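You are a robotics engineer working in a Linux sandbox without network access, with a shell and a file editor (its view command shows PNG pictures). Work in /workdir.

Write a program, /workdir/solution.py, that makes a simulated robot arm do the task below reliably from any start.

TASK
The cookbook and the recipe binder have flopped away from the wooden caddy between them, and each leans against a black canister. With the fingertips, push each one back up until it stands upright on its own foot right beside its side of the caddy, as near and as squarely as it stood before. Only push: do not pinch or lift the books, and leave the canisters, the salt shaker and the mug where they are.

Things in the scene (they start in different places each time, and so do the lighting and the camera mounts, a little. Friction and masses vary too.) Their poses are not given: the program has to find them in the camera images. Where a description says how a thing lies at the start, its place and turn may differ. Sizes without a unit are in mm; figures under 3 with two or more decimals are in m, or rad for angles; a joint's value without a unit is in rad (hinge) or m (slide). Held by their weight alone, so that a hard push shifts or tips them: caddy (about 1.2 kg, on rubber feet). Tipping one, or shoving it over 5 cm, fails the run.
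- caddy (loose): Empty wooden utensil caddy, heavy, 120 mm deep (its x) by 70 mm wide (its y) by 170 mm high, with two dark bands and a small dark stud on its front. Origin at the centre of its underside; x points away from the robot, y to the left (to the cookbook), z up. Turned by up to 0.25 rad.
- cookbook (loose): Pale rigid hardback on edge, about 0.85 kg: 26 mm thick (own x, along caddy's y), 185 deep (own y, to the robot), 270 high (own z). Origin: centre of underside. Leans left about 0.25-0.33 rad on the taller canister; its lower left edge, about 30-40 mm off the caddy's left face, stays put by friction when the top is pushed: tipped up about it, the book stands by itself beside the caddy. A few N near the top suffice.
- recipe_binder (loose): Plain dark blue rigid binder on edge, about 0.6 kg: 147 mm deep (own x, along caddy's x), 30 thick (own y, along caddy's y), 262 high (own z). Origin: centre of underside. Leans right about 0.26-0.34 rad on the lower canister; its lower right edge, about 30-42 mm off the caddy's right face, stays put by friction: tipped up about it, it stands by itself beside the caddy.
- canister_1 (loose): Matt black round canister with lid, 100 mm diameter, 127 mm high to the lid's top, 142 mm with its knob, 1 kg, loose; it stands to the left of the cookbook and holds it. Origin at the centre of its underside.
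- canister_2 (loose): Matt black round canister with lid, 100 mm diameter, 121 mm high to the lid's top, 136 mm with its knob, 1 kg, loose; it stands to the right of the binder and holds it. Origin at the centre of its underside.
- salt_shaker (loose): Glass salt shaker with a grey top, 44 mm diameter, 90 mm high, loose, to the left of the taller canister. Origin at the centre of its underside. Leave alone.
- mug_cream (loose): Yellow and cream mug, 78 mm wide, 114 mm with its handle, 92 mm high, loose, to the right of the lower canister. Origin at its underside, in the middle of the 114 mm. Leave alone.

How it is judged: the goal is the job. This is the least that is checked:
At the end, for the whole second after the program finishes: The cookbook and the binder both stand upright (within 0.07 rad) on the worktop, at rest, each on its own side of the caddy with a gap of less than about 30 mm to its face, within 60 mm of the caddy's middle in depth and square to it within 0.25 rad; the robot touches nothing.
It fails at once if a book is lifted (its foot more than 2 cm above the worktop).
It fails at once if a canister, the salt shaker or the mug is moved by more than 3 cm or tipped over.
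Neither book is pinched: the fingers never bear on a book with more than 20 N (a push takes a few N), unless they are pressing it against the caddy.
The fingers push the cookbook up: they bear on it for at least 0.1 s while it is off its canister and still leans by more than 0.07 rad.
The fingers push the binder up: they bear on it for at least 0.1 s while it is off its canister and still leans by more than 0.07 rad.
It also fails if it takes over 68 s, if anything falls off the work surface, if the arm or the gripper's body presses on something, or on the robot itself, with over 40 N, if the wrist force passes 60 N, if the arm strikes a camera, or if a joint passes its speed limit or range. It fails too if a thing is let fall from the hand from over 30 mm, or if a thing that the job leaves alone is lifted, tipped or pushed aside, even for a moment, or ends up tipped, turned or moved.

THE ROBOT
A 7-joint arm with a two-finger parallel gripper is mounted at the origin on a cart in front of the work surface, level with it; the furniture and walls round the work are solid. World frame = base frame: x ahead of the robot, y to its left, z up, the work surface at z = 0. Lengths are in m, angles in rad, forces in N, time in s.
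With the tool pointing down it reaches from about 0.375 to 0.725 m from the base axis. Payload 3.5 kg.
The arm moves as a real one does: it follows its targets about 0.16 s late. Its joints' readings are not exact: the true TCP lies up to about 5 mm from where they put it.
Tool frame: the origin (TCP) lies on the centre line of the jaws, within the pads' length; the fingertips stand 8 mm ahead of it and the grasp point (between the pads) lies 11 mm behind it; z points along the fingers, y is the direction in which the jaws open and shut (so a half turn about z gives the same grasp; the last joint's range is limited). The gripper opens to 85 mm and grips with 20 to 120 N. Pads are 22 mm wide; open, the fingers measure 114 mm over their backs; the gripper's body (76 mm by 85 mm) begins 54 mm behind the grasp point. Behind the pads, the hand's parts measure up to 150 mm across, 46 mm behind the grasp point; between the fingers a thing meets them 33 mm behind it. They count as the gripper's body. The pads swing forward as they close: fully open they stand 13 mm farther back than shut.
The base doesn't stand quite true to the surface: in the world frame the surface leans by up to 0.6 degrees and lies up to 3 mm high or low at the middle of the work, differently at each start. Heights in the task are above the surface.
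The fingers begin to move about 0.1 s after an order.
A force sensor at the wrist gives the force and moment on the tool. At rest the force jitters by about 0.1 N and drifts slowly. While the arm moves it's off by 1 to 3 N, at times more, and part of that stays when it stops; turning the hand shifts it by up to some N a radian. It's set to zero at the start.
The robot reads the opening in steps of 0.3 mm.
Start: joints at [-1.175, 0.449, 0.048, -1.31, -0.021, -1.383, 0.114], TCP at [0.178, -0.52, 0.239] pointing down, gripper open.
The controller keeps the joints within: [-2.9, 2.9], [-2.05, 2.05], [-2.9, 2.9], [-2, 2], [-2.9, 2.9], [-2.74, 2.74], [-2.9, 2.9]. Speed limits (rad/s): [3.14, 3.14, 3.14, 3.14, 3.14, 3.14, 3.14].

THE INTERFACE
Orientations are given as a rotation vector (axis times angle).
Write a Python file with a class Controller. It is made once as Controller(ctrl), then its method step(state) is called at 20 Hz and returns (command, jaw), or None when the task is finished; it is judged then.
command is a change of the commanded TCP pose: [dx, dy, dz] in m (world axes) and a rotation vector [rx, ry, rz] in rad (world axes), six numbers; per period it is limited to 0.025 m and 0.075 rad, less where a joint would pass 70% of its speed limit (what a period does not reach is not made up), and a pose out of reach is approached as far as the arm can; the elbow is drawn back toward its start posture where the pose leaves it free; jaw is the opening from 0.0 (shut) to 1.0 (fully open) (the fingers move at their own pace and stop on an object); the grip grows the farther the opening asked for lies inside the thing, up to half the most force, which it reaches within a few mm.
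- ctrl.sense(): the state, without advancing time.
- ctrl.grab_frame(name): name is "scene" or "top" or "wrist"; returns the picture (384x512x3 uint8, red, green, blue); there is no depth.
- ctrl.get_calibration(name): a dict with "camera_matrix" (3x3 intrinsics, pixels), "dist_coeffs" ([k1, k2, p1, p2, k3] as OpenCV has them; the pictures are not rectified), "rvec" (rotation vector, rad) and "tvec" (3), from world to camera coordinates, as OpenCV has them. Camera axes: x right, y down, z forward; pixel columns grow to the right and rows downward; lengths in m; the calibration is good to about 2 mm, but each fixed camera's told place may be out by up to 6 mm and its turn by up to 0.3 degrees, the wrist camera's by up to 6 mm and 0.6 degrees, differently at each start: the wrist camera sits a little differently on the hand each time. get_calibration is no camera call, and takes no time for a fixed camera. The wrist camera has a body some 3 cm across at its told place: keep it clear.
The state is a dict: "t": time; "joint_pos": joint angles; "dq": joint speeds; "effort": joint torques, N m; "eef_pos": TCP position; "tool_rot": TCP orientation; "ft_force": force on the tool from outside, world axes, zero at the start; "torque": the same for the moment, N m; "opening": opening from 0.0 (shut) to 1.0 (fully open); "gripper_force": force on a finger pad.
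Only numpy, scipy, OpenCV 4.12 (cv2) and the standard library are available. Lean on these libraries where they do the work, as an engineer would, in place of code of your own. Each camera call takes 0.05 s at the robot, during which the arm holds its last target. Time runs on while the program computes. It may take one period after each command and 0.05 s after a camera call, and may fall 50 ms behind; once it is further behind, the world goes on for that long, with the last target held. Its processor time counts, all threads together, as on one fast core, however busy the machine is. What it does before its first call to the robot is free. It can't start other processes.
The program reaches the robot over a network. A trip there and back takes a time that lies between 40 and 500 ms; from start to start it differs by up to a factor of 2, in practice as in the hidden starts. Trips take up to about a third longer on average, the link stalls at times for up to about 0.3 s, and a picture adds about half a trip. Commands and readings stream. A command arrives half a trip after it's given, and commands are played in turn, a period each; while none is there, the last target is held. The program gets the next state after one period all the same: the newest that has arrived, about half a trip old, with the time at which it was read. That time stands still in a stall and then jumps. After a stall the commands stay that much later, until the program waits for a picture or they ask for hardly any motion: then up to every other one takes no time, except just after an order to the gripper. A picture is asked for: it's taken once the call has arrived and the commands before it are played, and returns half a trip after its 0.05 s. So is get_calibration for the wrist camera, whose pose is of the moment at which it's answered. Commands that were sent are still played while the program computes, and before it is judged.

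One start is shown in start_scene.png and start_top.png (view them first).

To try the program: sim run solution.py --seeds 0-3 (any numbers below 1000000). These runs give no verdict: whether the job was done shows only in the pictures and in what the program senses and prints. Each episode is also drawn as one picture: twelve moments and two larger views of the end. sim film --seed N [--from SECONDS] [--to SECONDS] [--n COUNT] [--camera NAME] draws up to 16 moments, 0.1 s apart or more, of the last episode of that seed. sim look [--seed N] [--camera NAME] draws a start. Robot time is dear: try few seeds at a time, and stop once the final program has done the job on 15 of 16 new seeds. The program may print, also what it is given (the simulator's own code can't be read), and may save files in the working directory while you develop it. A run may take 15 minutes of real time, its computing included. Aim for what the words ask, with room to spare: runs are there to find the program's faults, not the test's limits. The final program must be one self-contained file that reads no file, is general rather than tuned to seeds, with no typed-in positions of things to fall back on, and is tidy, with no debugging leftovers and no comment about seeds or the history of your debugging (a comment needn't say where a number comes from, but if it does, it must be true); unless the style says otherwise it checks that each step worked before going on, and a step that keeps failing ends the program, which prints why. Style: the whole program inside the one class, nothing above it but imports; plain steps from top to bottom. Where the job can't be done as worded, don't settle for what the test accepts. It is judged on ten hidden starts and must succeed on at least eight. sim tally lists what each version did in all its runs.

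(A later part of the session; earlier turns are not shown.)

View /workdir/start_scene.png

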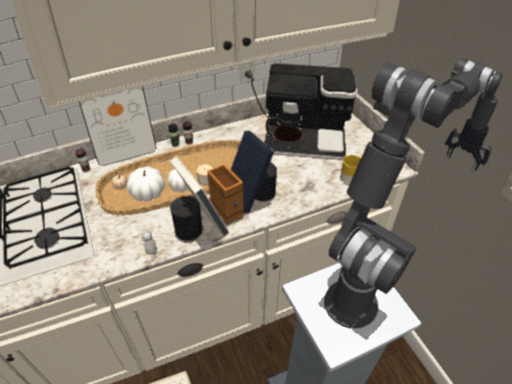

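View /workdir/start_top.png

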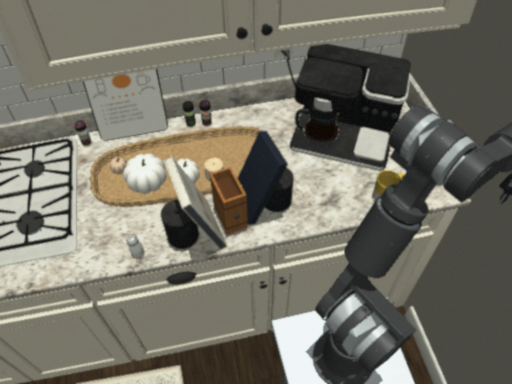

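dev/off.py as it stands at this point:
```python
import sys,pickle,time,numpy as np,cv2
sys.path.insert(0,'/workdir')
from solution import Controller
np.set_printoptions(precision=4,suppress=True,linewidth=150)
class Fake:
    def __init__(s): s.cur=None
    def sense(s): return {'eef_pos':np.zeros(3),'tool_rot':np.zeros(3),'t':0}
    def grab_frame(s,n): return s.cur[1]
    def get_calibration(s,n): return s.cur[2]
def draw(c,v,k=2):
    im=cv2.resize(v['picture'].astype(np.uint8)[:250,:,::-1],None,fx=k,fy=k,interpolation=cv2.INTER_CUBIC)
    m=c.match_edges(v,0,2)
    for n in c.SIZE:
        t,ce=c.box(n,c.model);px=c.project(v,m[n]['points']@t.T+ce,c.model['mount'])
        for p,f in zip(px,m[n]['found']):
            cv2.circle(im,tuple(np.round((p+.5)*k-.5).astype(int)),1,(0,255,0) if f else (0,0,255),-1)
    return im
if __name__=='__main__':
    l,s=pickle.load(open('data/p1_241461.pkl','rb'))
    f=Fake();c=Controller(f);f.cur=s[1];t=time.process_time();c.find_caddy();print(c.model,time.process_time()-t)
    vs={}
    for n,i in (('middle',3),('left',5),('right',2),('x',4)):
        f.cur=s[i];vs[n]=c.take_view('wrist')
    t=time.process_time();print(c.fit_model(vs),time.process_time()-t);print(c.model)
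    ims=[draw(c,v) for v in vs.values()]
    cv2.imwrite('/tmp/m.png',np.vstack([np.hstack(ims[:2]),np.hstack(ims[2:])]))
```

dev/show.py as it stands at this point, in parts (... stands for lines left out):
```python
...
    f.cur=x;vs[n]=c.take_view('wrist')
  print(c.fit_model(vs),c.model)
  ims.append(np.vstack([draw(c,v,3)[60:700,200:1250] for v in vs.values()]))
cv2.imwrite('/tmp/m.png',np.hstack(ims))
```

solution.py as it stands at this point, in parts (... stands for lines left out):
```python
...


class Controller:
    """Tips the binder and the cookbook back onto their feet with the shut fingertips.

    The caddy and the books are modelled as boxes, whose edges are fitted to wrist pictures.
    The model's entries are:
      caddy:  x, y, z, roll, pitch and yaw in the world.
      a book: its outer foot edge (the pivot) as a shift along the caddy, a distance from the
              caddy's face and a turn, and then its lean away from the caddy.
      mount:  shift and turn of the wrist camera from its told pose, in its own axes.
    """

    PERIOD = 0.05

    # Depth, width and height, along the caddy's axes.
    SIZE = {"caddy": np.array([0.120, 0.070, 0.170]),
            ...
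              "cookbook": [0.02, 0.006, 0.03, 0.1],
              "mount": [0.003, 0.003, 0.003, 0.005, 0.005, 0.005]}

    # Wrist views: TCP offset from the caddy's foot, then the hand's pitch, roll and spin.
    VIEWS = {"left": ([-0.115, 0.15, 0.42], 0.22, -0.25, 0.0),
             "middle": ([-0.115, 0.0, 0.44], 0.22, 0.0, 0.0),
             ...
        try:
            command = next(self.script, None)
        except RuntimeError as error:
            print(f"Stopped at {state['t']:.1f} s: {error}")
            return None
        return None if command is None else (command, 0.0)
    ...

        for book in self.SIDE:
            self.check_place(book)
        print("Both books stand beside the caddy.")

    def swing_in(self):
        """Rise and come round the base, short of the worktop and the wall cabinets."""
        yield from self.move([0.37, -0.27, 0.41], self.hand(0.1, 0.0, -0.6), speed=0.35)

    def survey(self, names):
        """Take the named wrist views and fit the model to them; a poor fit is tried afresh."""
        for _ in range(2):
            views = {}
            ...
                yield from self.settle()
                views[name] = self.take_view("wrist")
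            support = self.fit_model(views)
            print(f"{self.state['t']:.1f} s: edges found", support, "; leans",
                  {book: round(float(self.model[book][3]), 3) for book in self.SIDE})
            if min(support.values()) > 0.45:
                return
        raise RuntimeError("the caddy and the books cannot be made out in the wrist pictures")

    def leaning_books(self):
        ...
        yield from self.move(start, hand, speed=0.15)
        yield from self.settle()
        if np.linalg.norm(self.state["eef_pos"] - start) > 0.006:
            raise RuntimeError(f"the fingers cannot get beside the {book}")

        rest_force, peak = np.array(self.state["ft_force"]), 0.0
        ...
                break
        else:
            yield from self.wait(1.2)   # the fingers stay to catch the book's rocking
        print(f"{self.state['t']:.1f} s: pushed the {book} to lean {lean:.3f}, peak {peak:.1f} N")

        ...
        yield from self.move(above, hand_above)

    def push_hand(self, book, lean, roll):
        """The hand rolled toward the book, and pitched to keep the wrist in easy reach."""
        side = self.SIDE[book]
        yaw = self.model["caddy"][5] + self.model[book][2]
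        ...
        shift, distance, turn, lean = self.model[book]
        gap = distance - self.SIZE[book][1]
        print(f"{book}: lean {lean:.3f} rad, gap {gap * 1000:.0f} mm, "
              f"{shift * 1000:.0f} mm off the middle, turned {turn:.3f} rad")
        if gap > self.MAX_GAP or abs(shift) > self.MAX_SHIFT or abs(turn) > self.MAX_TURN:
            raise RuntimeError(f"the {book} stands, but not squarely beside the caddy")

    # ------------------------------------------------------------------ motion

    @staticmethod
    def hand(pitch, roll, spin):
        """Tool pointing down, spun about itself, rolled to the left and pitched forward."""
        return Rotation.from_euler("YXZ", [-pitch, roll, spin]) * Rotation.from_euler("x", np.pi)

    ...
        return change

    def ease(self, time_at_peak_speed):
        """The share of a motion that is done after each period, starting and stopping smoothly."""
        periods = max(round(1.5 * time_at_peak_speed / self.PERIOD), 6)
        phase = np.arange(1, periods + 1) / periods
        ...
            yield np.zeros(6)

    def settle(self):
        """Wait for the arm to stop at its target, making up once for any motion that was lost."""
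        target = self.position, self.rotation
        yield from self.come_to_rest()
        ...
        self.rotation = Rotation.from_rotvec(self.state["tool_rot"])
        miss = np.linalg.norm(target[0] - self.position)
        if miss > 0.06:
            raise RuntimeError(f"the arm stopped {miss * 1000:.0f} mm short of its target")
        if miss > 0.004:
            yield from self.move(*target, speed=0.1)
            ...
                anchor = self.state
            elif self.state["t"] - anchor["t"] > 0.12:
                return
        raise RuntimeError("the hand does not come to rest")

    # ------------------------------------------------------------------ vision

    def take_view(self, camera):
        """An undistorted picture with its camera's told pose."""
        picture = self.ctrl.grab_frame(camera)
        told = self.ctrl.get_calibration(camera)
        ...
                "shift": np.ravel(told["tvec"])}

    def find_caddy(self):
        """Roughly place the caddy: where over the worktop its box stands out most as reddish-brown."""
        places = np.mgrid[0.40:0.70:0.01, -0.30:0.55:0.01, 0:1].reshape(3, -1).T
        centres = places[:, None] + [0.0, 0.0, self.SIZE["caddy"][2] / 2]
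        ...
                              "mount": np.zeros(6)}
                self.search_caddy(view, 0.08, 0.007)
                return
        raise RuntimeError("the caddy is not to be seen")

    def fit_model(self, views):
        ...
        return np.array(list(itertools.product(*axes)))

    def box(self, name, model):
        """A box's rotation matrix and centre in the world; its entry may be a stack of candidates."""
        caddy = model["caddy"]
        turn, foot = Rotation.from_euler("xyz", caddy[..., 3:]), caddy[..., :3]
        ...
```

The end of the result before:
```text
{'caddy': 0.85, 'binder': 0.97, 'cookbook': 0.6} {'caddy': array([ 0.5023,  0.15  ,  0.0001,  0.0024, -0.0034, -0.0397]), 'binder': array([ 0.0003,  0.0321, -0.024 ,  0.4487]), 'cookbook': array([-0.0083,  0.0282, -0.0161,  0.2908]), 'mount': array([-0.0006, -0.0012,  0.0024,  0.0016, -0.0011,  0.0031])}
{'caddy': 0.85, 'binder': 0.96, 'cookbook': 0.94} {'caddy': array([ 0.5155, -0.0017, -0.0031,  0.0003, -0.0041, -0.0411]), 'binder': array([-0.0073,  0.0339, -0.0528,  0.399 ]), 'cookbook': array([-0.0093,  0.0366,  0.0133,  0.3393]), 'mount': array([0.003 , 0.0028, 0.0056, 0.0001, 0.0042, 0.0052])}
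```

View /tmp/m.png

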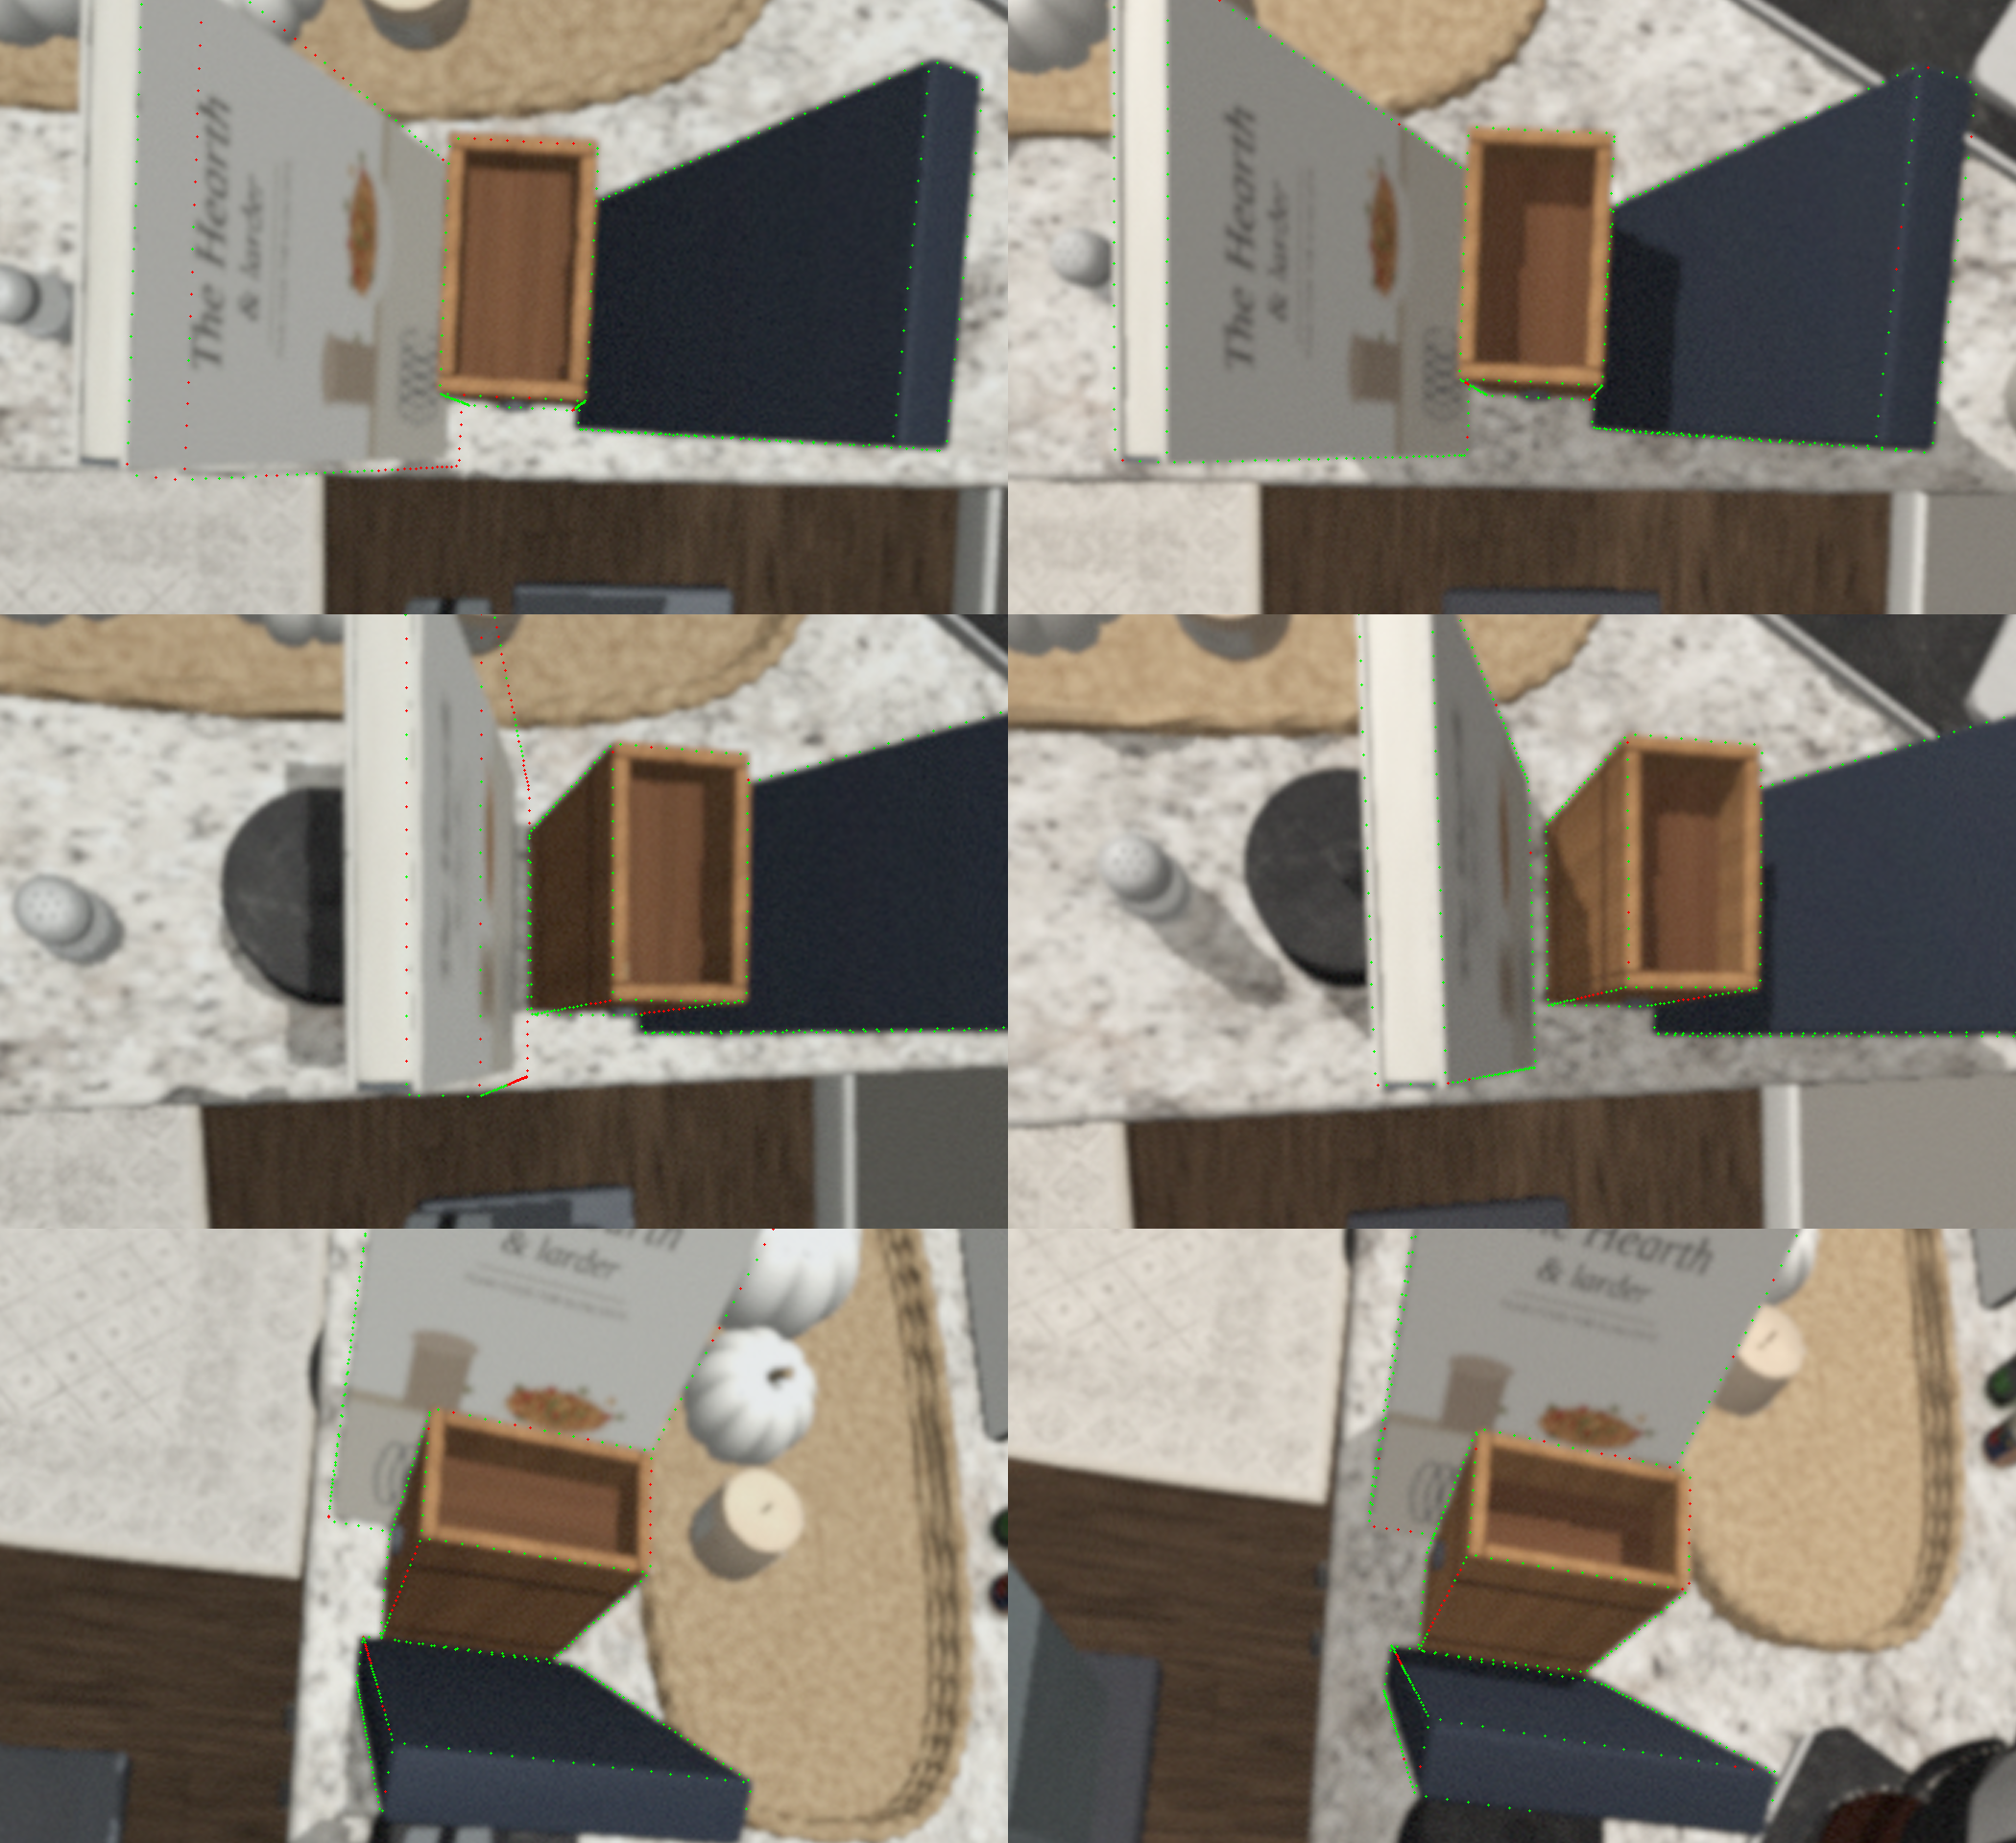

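```bash
cd /workdir; cp solution.py dev/v1.py; cat > solution.py <<'E'
import itertools

import cv2
import numpy as np
from scipy.ndimage import map_coordinates
from scipy.optimize import least_squares
from scipy.spatial.transform import Rotation


class Controller:
    """Tips the binder and the cookbook back onto their feet with the shut fingertips.

    The caddy and the books are modelled as boxes, whose edges are fitted to wrist pictures.
    The model's entries are:
      caddy:  x, y, z, roll, pitch and yaw in the world.
      a book: its outer foot edge (the pivot) as a shift along the caddy, a distance from the
              caddy's face and a turn, and then its lean away from the caddy.
      mount:  shift and turn of the wrist camera from its told pose, in its own axes.

    A "spot" is a place for the fingertips on a book's outer face: the lean that the book has
    when they touch it there, the offset from its middle in depth, and the distance below its top.
    """

    PERIOD = 0.05

    # Depth, width and height, along the caddy's axes.
    SIZE = {"caddy": np.array([0.120, 0.070, 0.170]),
            "binder": np.array([0.147, 0.030, 0.262]),
            "cookbook": np.array([0.185, 0.026, 0.270])}
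    SIDE = {"binder": -1, "cookbook": 1}
    CADDY_WALL = 0.007

    # How far each entry of the model may be expected to lie from its first guess.
    SPREAD = {"caddy": [0.02, 0.02, 0.002, 0.005, 0.005, 0.1],
              "binder": [0.02, 0.006, 0.03, 0.1],
              "cookbook": [0.02, 0.006, 0.03, 0.1],
              "mount": [0.003, 0.003, 0.003, 0.005, 0.005, 0.005]}

    # Wrist views: TCP offset from the caddy's foot, then the hand's pitch, roll and spin.
    VIEWS = {"left": ([-0.115, 0.15, 0.42], 0.22, -0.25, 0.0),
             "middle": ([-0.115, 0.0, 0.44], 0.22, 0.0, 0.0),
             "right": ([-0.09, -0.21, 0.41], 0.3, 0.5, np.pi / 2)}
    FINGER_ROW = 222        # the fingers hide the wrist picture below this row
    MIN_SUPPORT = 0.55      # share of a box's visible outline that must lie on edges

    WRIST_LENGTH = 0.313    # from the TCP back to the wrist joint
    TIP_AHEAD = 0.008
    PAD_HALF_WIDTH = 0.011
    CLEAR_HEIGHT = 0.32

    EXTRA_ROLL = 0.24       # the hand slants more than the book, so that the tips meet it first
    BELOW_TOP = 0.030
    STANDOFF_LEAN = 0.11
    END_LEAN = 0.02         # well past the lean of about 0.1 at which a book tips over by itself
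    PUSH_SPEED = 0.05
    RETURN_SPEED = 0.11
    FORCE_LIMIT = 8.0

    TIGHT_GAP = 0.007       # a foot nearer than this may come down on the caddy's rubber feet
    DRAG = (-0.046, -0.057)
    PRESS_SPEED = 0.007
    PRESS_FORCE = 1.2
    PRESS_DEPTH = 0.0035    # the foot moves out about twice as far
    MAX_PRESS_DEPTH = 0.010

    UPRIGHT = 0.04
    MAX_GAP = 0.025
    MAX_SHIFT = 0.05
    MAX_TURN = 0.15

    def __init__(self, ctrl):
        self.ctrl = ctrl
        self.state = ctrl.sense()
        self.position = np.array(self.state["eef_pos"])
        self.rotation = Rotation.from_rotvec(self.state["tool_rot"])
        self.model = {}
        self.script = self.run()

    def step(self, state):
        self.state = state
        try:
            command = next(self.script, None)
        except RuntimeError as error:
            print(f"Stopped at {state['t']:.1f} s: {error}")
            return None
        return None if command is None else (command, 0.0)

    # ------------------------------------------------------------------ the job

    def run(self):
        self.find_caddy()
        yield from self.swing_in()
        yield from self.survey(("middle", "left", "right"), register=True)

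        for attempt in range(2):
            for book in self.leaning_books():
                tight = attempt > 0 or self.gap(book) < self.TIGHT_GAP
                yield from self.stand_up(book, tight)
            yield from self.survey(("left", "middle"), register=False)
            if not self.leaning_books():
                break
        else:
            raise RuntimeError(f"still leaning after two tries: {self.leaning_books()}")

        for book in self.SIDE:
            self.check_place(book)
        print("Both books stand beside the caddy.")

    def swing_in(self):
        """Rise and come round the base, short of the worktop and the wall cabinets."""
        yield from self.move([0.37, -0.27, 0.41], self.hand(0.1, 0.0, -0.6), speed=0.4)

    def survey(self, names, register):
        """Take the named wrist views and fit the model to them; a poor fit is tried afresh."""
        for _ in range(2):
            views = {}
            for name in names:
                offset, pitch, roll, spin = self.VIEWS[name]
                target = np.append(self.model["caddy"][:2], 0.0) + offset
                yield from self.move(target, self.hand(pitch, roll, spin))
                yield from self.settle()
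                views[name] = self.take_view("wrist")
            support = self.fit_model(views, register)
            print(f"{self.state['t']:.1f} s: " + "; ".join(
                f"{book} leans {self.model[book][3]:.3f} rad with a gap of {self.gap(book) * 1000:.0f} mm"
                for book in self.SIDE) + f"; edge support {support:.2f}")
            if support > self.MIN_SUPPORT:
                return
        raise RuntimeError("the caddy and the books cannot be made out in the wrist pictures")

    def leaning_books(self):
        return [book for book in self.SIDE if abs(self.model[book][3]) > self.UPRIGHT]

    def gap(self, book):
        """The gap between the caddy and the book, once the book is tipped up about its pivot."""
        return self.model[book][1] - self.SIZE[book][1]

    def stand_up(self, book, tight):
        """Come down outside the book, push it up along its arc, and go back the same way.

        The caddy's rubber feet stick out a little. A book whose foot is tight against the caddy
        comes down on them and falls back, so it is worked clear on the way up: dragging the
        fingertips toward the robot swings the far end of its foot out, and a light press
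        against the caddy's rim then levers the near end out and leaves the book square.
        """
        shift, _, _, lean = self.model[book]
        first, last = np.subtract(self.DRAG, max(shift, 0.0)) if tight else (0.0, 0.0)
        start = np.array([lean + self.STANDOFF_LEAN, first, self.BELOW_TOP])
        hand = self.push_hand(book, start, lean + self.EXTRA_ROLL)
        hand_above = self.push_hand(book, start, lean)
        beside = self.push_point(book, start, hand)
        above = np.append(beside[:2], self.CLEAR_HEIGHT)

        yield from self.move(above, hand_above)
        yield from self.move(beside, hand, speed=0.17)
        yield from self.settle()
        if np.linalg.norm(self.state["eef_pos"] - beside) > 0.006:
            raise RuntimeError(f"the fingers cannot get beside the {book}")

        spots = [start, [self.END_LEAN, last, self.BELOW_TOP]]
        if tight:
            spots[1:1] = [[lean - 0.045, first, self.BELOW_TOP], [lean - 0.11, last, self.BELOW_TOP]]
        spot, free = yield from self.push(book, hand, spots)
        if free:
            yield from self.wait(0.8)   # the fingers stay to catch the book's rocking
            if tight:
                spot = yield from self.press(book, hand, spot)
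        else:
            print(f"{self.state['t']:.1f} s: the {book} resists, backing off")

        # Going back along the arc lets a book that has not tipped over down gently.
        yield from self.follow(book, hand, spot, start, self.RETURN_SPEED)
        yield from self.move(above, hand_above)

    def push(self, book, hand, spots):
        """Take the fingertips through the spots; returns where they stopped, and if all was free."""
        rest_force = np.array(self.state["ft_force"])
        for start, end in itertools.pairwise(spots):
            for spot in self.stroke(book, hand, start, end, self.PUSH_SPEED):
                yield self.command(self.push_point(book, spot, hand), hand)
                if np.linalg.norm(self.state["ft_force"] - rest_force) > self.FORCE_LIMIT:
                    return spot, False
        return spot, True

    def press(self, book, hand, start):
        """Creep on until the book is felt to meet the caddy's rim, and then a little farther.

        The fingertips slide upward meanwhile, so that their friction takes weight off the foot
        instead of pinning it down. Returns the spot at which they stopped.
        """
        lever = self.SIZE[book][2] - self.BELOW_TOP
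        deepest = -(self.gap(book) + self.MAX_PRESS_DEPTH) / lever
        end = np.array([deepest, start[1], self.BELOW_TOP / 3])
        travel = (start[0] - deepest) * lever
        origin = self.push_point(book, start, hand)
        inward = self.box("caddy", self.model)[0] @ [0.0, -self.SIDE[book], 0.0]
        against = -(inward + [0.0, 0.0, 1.0]) / np.sqrt(2)

        readings = [(self.state["ft_force"] @ against, 0.0)] * 3
        stop, felt = travel, False
        for advance in np.arange(0.0, travel, self.PRESS_SPEED * self.PERIOD):
            spot = start + (end - start) * advance / travel
            yield self.command(self.push_point(book, spot, hand), hand)
            readings.append((self.state["ft_force"] @ against, (self.state["eef_pos"] - origin) @ inward))
            force, reached = np.median(readings[-3:], axis=0)
            if not felt and force - np.median(readings, axis=0)[0] > self.PRESS_FORCE:
                stop, felt = reached + self.PRESS_DEPTH, True
            if advance >= stop:
                break
        yield from self.wait(0.3)
        print(f"{self.state['t']:.1f} s: pressed the {book} on by {advance * 1000:.1f} of "
              f"{travel * 1000:.1f} mm, caddy {'felt' if felt else 'not felt'}")
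        return spot

    def follow(self, book, hand, start, end, speed):
        for spot in self.stroke(book, hand, start, end, speed):
            yield self.command(self.push_point(book, spot, hand), hand)

    def stroke(self, book, hand, start, end, speed):
        """The spots, one per period, of a smooth stroke from one spot to another."""
        length = np.linalg.norm(self.push_point(book, end, hand) - self.push_point(book, start, hand))
        return start + np.outer(self.ease(max(length / speed, 0.6)), np.subtract(end, start))

    def push_hand(self, book, spot, roll):
        """The hand rolled toward the book, and pitched to keep the wrist in easy reach."""
        heading = Rotation.from_euler("z", self.model["caddy"][5])
        tip = self.push_point(book, spot, Rotation.identity())
        hands = [heading * self.hand(pitch, -self.SIDE[book] * roll, np.pi / 2)
                 for pitch in np.linspace(0.0, 0.75, 31)]
        wrists = np.array([tip - hand.apply([0, 0, self.WRIST_LENGTH]) for hand in hands])
        reach = np.hypot(wrists[:, 0], wrists[:, 1])
        toward_cabinets = np.maximum(wrists[:, 0] - 0.45, 0.0)
        return hands[np.argmin(np.abs(reach - 0.55) + 3 * toward_cabinets)]

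    def push_point(self, book, spot, hand):
        """The TCP position that puts the pads' leading corner on this spot."""
        lean, along, below_top = spot
        side = self.SIDE[book]
        _, thickness, height = self.SIZE[book]
        turn, centre = self.box(book, {**self.model, book: np.append(self.model[book][:3], lean)})
        contact = centre + turn @ [along, side * thickness / 2, height / 2 - below_top]
        return contact - hand.apply([-side * self.PAD_HALF_WIDTH, 0.0, self.TIP_AHEAD])

    def check_place(self, book):
        shift, _, turn, lean = self.model[book]
        print(f"{book}: lean {lean:.3f} rad, gap {self.gap(book) * 1000:.0f} mm, "
              f"{shift * 1000:.0f} mm off the middle, turned {turn:.3f} rad")
        if self.gap(book) > self.MAX_GAP or abs(shift) > self.MAX_SHIFT or abs(turn) > self.MAX_TURN:
            raise RuntimeError(f"the {book} stands, but not squarely beside the caddy")

    # ------------------------------------------------------------------ motion

    @staticmethod
    def hand(pitch, roll, spin):
        """Tool pointing down, spun about itself, rolled to the left and pitched forward."""
        return Rotation.from_euler("YXZ", [-pitch, roll, spin]) * Rotation.from_euler("x", np.pi)

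    def command(self, position, rotation):
        change = np.append(position - self.position, (rotation * self.rotation.inv()).as_rotvec())
        self.position, self.rotation = position, rotation
        return change

    def ease(self, time_at_peak_speed):
        """The share of a motion that is done after each period, starting and stopping smoothly."""
        periods = max(round(1.5 * time_at_peak_speed / self.PERIOD), 6)
        phase = np.arange(1, periods + 1) / periods
        return phase * phase * (3 - 2 * phase)

    def move(self, position, rotation, speed=0.3, turn_rate=1.1):
        """A straight move; the speeds are its peaks."""
        origin, start = self.position, self.rotation
        shift = np.asarray(position) - origin
        turn = (rotation * start.inv()).as_rotvec()
        for share in self.ease(max(np.linalg.norm(shift) / speed, np.linalg.norm(turn) / turn_rate)):
            yield self.command(origin + share * shift, Rotation.from_rotvec(share * turn) * start)

    def wait(self, duration):
        for _ in range(round(duration / self.PERIOD)):
            yield np.zeros(6)

    def settle(self):
        """Wait for the arm to stop at its target, making up once for any motion that was lost."""
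        target = self.position, self.rotation
        yield from self.come_to_rest()
        self.position = np.array(self.state["eef_pos"])
        self.rotation = Rotation.from_rotvec(self.state["tool_rot"])
        miss = np.linalg.norm(target[0] - self.position)
        if miss > 0.06:
            raise RuntimeError(f"the arm stopped {miss * 1000:.0f} mm short of its target")
        if miss > 0.005:
            yield from self.move(*target, speed=0.1)
            yield from self.come_to_rest()

    def come_to_rest(self):
        self.ctrl.get_calibration("wrist")      # answered only once every command has been played
        yield np.zeros(6)
        anchor = self.state
        for _ in range(round(3.0 / self.PERIOD)):
            yield np.zeros(6)
            turn = (Rotation.from_rotvec(self.state["tool_rot"])
                    * Rotation.from_rotvec(anchor["tool_rot"]).inv()).magnitude()
            if np.linalg.norm(self.state["eef_pos"] - anchor["eef_pos"]) > 0.0007 or turn > 0.003:
                anchor = self.state
            elif self.state["t"] - anchor["t"] > 0.12:
                return
        raise RuntimeError("the hand does not come to rest")

    # ------------------------------------------------------------------ vision

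    def take_view(self, camera):
        """An undistorted picture with its camera's told pose."""
        picture = self.ctrl.grab_frame(camera)
        told = self.ctrl.get_calibration(camera)
        matrix = np.asarray(told["camera_matrix"])
        picture = cv2.undistort(picture, matrix, np.asarray(told["dist_coeffs"])).astype(np.float32)
        picture = cv2.GaussianBlur(picture, (0, 0), 0.8)
        brightness_and_tints = np.array([[1 / 3, 1 / 3, 1 / 3], [1.5, -1.5, 0.0], [0.0, 1.5, -1.5]])
        return {"picture": picture,
                "tones": cv2.transform(picture, brightness_and_tints),
                "last_row": self.FINGER_ROW if camera == "wrist" else len(picture) - 8,
                "matrix": matrix,
                "turn": Rotation.from_rotvec(np.ravel(told["rvec"])).as_matrix(),
                "shift": np.ravel(told["tvec"])}

    def find_caddy(self):
        """Roughly place the caddy: where over the worktop its box stands out most as reddish-brown."""
        places = np.mgrid[0.40:0.70:0.01, -0.30:0.55:0.01, 0:1].reshape(3, -1).T
        centres = places[:, None] + [0.0, 0.0, self.SIZE["caddy"][2] / 2]
        body = self.grid(*[np.linspace(-0.45, 0.45, 5)] * 3) * self.SIZE["caddy"]
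        for _ in range(3):
            view = self.take_view("top")
            red, green, _ = cv2.split(view["picture"])
            redness = np.clip((red - green) / (red + green + 40), 0.0, 0.2) ** 2
            redness -= cv2.blur(redness, (61, 61))
            pixels = self.project(view, centres + body, np.zeros(6))
            scores = map_coordinates(redness, [pixels[..., 1], pixels[..., 0]], order=0).mean(1)
            if scores.max() > 0.004:
                self.model = {"caddy": np.append(places[scores.argmax()], np.zeros(3)),
                              "mount": np.zeros(6)}
                self.search_caddy(view, 0.08, 0.007)
                return
        raise RuntimeError("the caddy is not to be seen")

    def fit_model(self, views, register):
        """Search for each box in turn and refine all found so far; returns the weakest support.

        With register set, the caddy is sought first and the views are brought into line on it.
        """
        self.model = {key: self.model[key] for key in ("caddy", "mount")}
        if register:
            self.search_caddy(views["middle"], 0.036, 0.003)
            self.refine(views, ((14, 4), (3, 3)))
        candidates = self.grid(np.linspace(-0.036, 0.036, 13), np.linspace(0.028, 0.048, 6),
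                               [0.0], np.arange(-0.02, 0.56, 0.012))
        for book in self.SIDE:
            self.search(views.values(), book, candidates)
        return self.refine(views, ((3, 4), (0, 3), (0, 2)))

    def search_caddy(self, view, reach, step):
        shifts = self.grid(np.arange(-reach, reach, step), np.arange(-reach, reach, step) * 0.7,
                           [0], [0], [0], np.linspace(-0.32, 0.32, 13))
        self.search([view], "caddy", self.model["caddy"] * [1, 1, 1, 1, 1, 0] + shifts)

    def search(self, views, name, candidates):
        """Set a box's entry to the candidate whose edges lie best on edges in the pictures."""
        points, directions = self.outline(name, 0.03)
        model = {**self.model, name: candidates}
        scores = 0.0
        for view in views:
            pixels, normals, seen = self.edge_pixels(view, name, model, points, directions)
            scores += ((self.edginess(view, pixels, normals, 2.0) - 0.35) * seen).sum(1)
        self.model[name] = candidates[scores.argmax()]

    def refine(self, views, rounds):
        """Alternately match edges and adjust the model; returns the weakest box's edge support."""
        guess = dict(self.model)
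        for slide, reach in rounds:
            matches = [(view, self.match_edges(view, slide, reach)) for view in views.values()]
            self.adjust(matches, guess)
        found = [np.concatenate([match[name]["found"] for _, match in matches]) for name in self.boxes()]
        return min(hits.sum() / max(hits.size, 30) for hits in found)

    def match_edges(self, view, slide, reach):
        """Slide all outlines together onto the picture, then find each point's edge along its normal."""
        match = {}
        for name in self.boxes():
            points, directions = self.outline(name, 0.008)
            pixels, normals, seen = self.edge_pixels(view, name, self.model, points, directions)
            if seen.any():
                match[name] = {"points": points[seen], "pixels": pixels[seen], "normals": normals[seen]}
            else:
                raise RuntimeError(f"the {name} is out of the wrist camera's sight")

        slides = self.grid(*[np.arange(-slide, slide + 1)] * 2)
        scores = sum(self.edginess(view, edges["pixels"] + slides[:, None], edges["normals"], 1.5).sum(1)
                     for edges in match.values())
        offsets = np.arange(-reach - 0.25, reach + 0.5, 0.25)
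        for edges in match.values():
            pixels, normals = edges["pixels"] + slides[scores.argmax()], edges["normals"]
            profiles, _ = self.contrast(view, pixels + offsets[:, None, None] * normals, normals, 1.0)
            best = offsets[profiles.argmax(0)]
            edges["pixels"] = pixels + best[:, None] * normals
            edges["found"] = (np.abs(best) <= reach) & (profiles.max(0) > 6.0)
        return match

    def adjust(self, matches, guess):
        """Robust least squares of the model on the matched edges, held loosely to the guess."""
        def pack(entries):
            return np.concatenate([entries[key] for key in guess])

        def unpack(values):
            return dict(zip(guess, np.split(values, np.cumsum([len(guess[key]) for key in guess]))))

        def residuals(values):
            model = unpack(values)
            errors = [3 * (values - pack(guess)) / pack(self.SPREAD)]
            for name in self.boxes():
                turn, centre = self.box(name, model)
                for view, match in matches:
                    edges = match[name]
                    pixels = self.project(view, edges["points"] @ turn.T + centre, model["mount"])
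                    across = ((pixels - edges["pixels"]) * edges["normals"]).sum(1)[edges["found"]]
                    errors.append(np.sign(across) * np.sqrt(np.log1p(across ** 2)))
            return np.concatenate(errors)

        result = least_squares(residuals, pack(self.model), x_scale=pack(self.SPREAD), max_nfev=8)
        self.model = unpack(result.x)

    def edginess(self, view, pixels, normals, width):
        """From 0 to 1, how clearly an edge with these normals passes through these pixels."""
        change, brightness = self.contrast(view, pixels, normals, width)
        return np.tanh(change / (0.15 * brightness + 10))

    @staticmethod
    def contrast(view, pixels, normals, width):
        """The change of colour across these pixels along the normals, and their brightness."""
        near, far = (cv2.remap(view["tones"], (pixels + sign * width * normals).astype(np.float32),
                               None, cv2.INTER_LINEAR) for sign in (-1, 1))
        return np.linalg.norm(near - far, axis=-1), (near[..., 0] + far[..., 0]) / 2

    # ------------------------------------------------------------------ geometry

    @staticmethod
    def grid(*axes):
        return np.array(list(itertools.product(*axes)))

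    def boxes(self):
        return [name for name in self.SIZE if name in self.model]

    def box(self, name, model):
        """A box's rotation matrix and centre in the world; its entry may be a stack of candidates."""
        caddy = model["caddy"]
        turn, foot = Rotation.from_euler("xyz", caddy[..., 3:]), caddy[..., :3]
        _, thickness, height = self.SIZE[name]
        if name == "caddy":
            return turn.as_matrix(), foot + turn.apply([0.0, 0.0, height / 2])
        side = self.SIDE[name]
        shift, distance, yaw, lean = model[name].T
        pivot = np.stack([shift, side * (self.SIZE["caddy"][1] / 2 + distance), 0 * shift], -1)
        tipped = turn * Rotation.from_euler("xz", np.stack([-side * lean, yaw], -1))
        centre = foot + turn.apply(pivot) + tipped.apply([0.0, -side * thickness / 2, height / 2])
        return tipped.as_matrix(), centre

    def outline(self, name, spacing):
        """Points along a box's edges, and the edges' directions, in its own axes."""
        half = self.SIZE[name] / 2
        frames = [([[-h, h] for h in half], (0, 1, 2))]
        if name == "caddy":
            rim = [[-h, h] for h in half[:2] - self.CADDY_WALL]
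            frames.append((rim + [[half[2]]], (0, 1)))
        points, directions = [], []
        for corners, axes in frames:
            for axis in axes:
                count = max(round(2 * half[axis] / spacing), 2)
                steps = list(corners)
                steps[axis] = np.linspace(*corners[axis], 2 * count + 1)[1::2]
                points.append(self.grid(*steps))
                directions.append(np.tile(np.eye(3)[axis], (len(points[-1]), 1)))
        return np.vstack(points), np.vstack(directions)

    def edge_pixels(self, view, name, model, points, directions):
        """Where a box's edge points fall in the picture, their unit normals, and which can be seen."""
        turn, centre = self.box(name, model)
        world = points @ turn.mT + centre[..., None, :]
        pixels = self.project(view, world, model["mount"])
        along = self.project(view, world + 0.001 * directions @ turn.mT, model["mount"]) - pixels
        normals = along[..., ::-1] * [1, -1] / (np.linalg.norm(along, axis=-1, keepdims=True) + 1e-9)

        seen = ((pixels > 8) & (pixels < [view["tones"].shape[1] - 8, view["last_row"]])).all(-1)
        camera = -view["turn"].T @ view["shift"]
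        for other in self.SIZE.keys() & model.keys():
            turn, centre = self.box(other, model)
            eye, rays = (camera - centre)[..., None, :] @ turn, (world - camera) @ turn + 1e-12
            half = np.sign(rays) * (self.SIZE[other] / 2 - 0.0001)
            enter, leave = ((-half - eye) / rays).max(-1), ((half - eye) / rays).min(-1)
            seen &= (enter > leave) | (enter > 1)
        return pixels, normals, seen

    @staticmethod
    def project(view, points, mount):
        turn = Rotation.from_rotvec(mount[3:]).as_matrix()
        seen = (points @ (view["matrix"] @ turn @ view["turn"]).T
                + view["matrix"] @ (turn @ view["shift"] + mount[:3]))
        return seen[..., :2] / seen[..., 2:]
E
cat > dev/show.py <<'E'
import sys;sys.path.insert(0,'dev')
from off import *
ims=[]
class C(Controller):
    def search(self, views, name, candidates):
        Controller.search(self,views,name,candidates)
        if name=='caddy': return
        points, directions = self.outline(name, 0.03)
        model = {**self.model, name: candidates};sc=0
        t=time.process_time()
        for view in views:
            pixels, normals, seen = self.edge_pixels(view, name, model, points, directions)
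            sc += ((self.edginess(view, pixels, normals, 2.0) - 0.35) * seen).sum(1)
        top=candidates[:,1]+.26*np.sin(candidates[:,3]);b=sc.argmax();far=abs(top-top[b])>.009
        self.note+=' %s %.0f/%.0f'%(name[0],sc[b],sc[far].max());self.extra+=time.process_time()-t
for fn in sys.argv[1:]:
  l,s,ms=pickle.load(open(fn,'rb'))
  f=Fake();c=C(f);f.cur=s[0];c.find_caddy();coarse=c.model['caddy'].copy()
  w=[x for x in s if x[0]=='wrist']
  sets=[(('middle','left','right'),w[:3],True)]
  if len(w)>=5: sets.append((('left','middle'),w[-2:],False))
  print(fn,coarse[[0,1,5]])
  for names,xs,reg in sets:
    vs={};c.note='';c.extra=0
    for n,x in zip(names,xs):
      f.cur=x;vs[n]=c.take_view('wrist')
    t=time.process_time();r=c.fit_model(vs,reg);t=time.process_time()-t-c.extra
    np.set_printoptions(precision=1)
    print('  %.2f %.1fs'%(r,t),c.note,*[c.model[k]*1000 for k in ('caddy','binder','cookbook','mount')])
    np.set_printoptions(precision=3)
    ims.append([draw(c,v,2)[:460,100:850] for v in vs.values()])
    if not reg: ims[-1].append(ims[-1][0]*0)
cv2.imwrite('/tmp/m.png',np.vstack([np.hstack(i) for i in ims[:4]]))
E
OMP_NUM_THREADS=1 python3 dev/show.py data/r_211778.pkl data/r_226423.pkl data/n00*
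```

View /tmp/m.png

```text
data/r_211778.pkl [ 0.5     0.1528 -0.1067]
  0.75 1.1s  b 73/55 c 25/17 [503.3 149.3   0.9   2.4  -3.4 -46.9] [ -0.6  31.   -6.8 449.3] [ -6.3  34.8 -14.3 342.9] [-0.2 -0.6  0.4  2.7 -5.3  7.1]
  0.89 0.6s  b 50/38 c 31/18 [501.4 150.8   2.9   5.3  -4.8 -44.5] [ -0.7  33.7  -7.3 437.7] [-6.6 33.6 -2.   8. ] [ 0.3 -1.8  1.3  4.2 -7.7  9.8]
data/r_226423.pkl [ 0.507 -0.002 -0.053]
  0.91 1.1s  b 59/49 c 36/22 [516.3  -1.7  -3.3  -1.8  -4.2 -46.2] [ -7.6  32.5 -39.2 404.5] [-10.   35.5  19.6 342.3] [ 3.2  3.   5.2 -0.6  3.1  6.7]
  0.83 0.6s  b 35/32 c 25/10 [515.   -1.6  -3.1  -0.4  -6.6 -38.6] [ -8.5  34.9 -13.4 407.7] [-8.8 34.7 15.9  4.7] [3.1 3.2 4.4 2.  1.8 6. ]
data/n00_211778.pkl [ 0.5    0.153 -0.107]
  0.75 1.1s  b 73/55 c 25/17 [503.3 149.3   0.9   2.4  -3.4 -46.9] [ -0.6  31.   -6.8 449.3] [ -6.3  34.8 -14.3 342.9] [-0.2 -0.6  0.4  2.7 -5.3  7.1]
```

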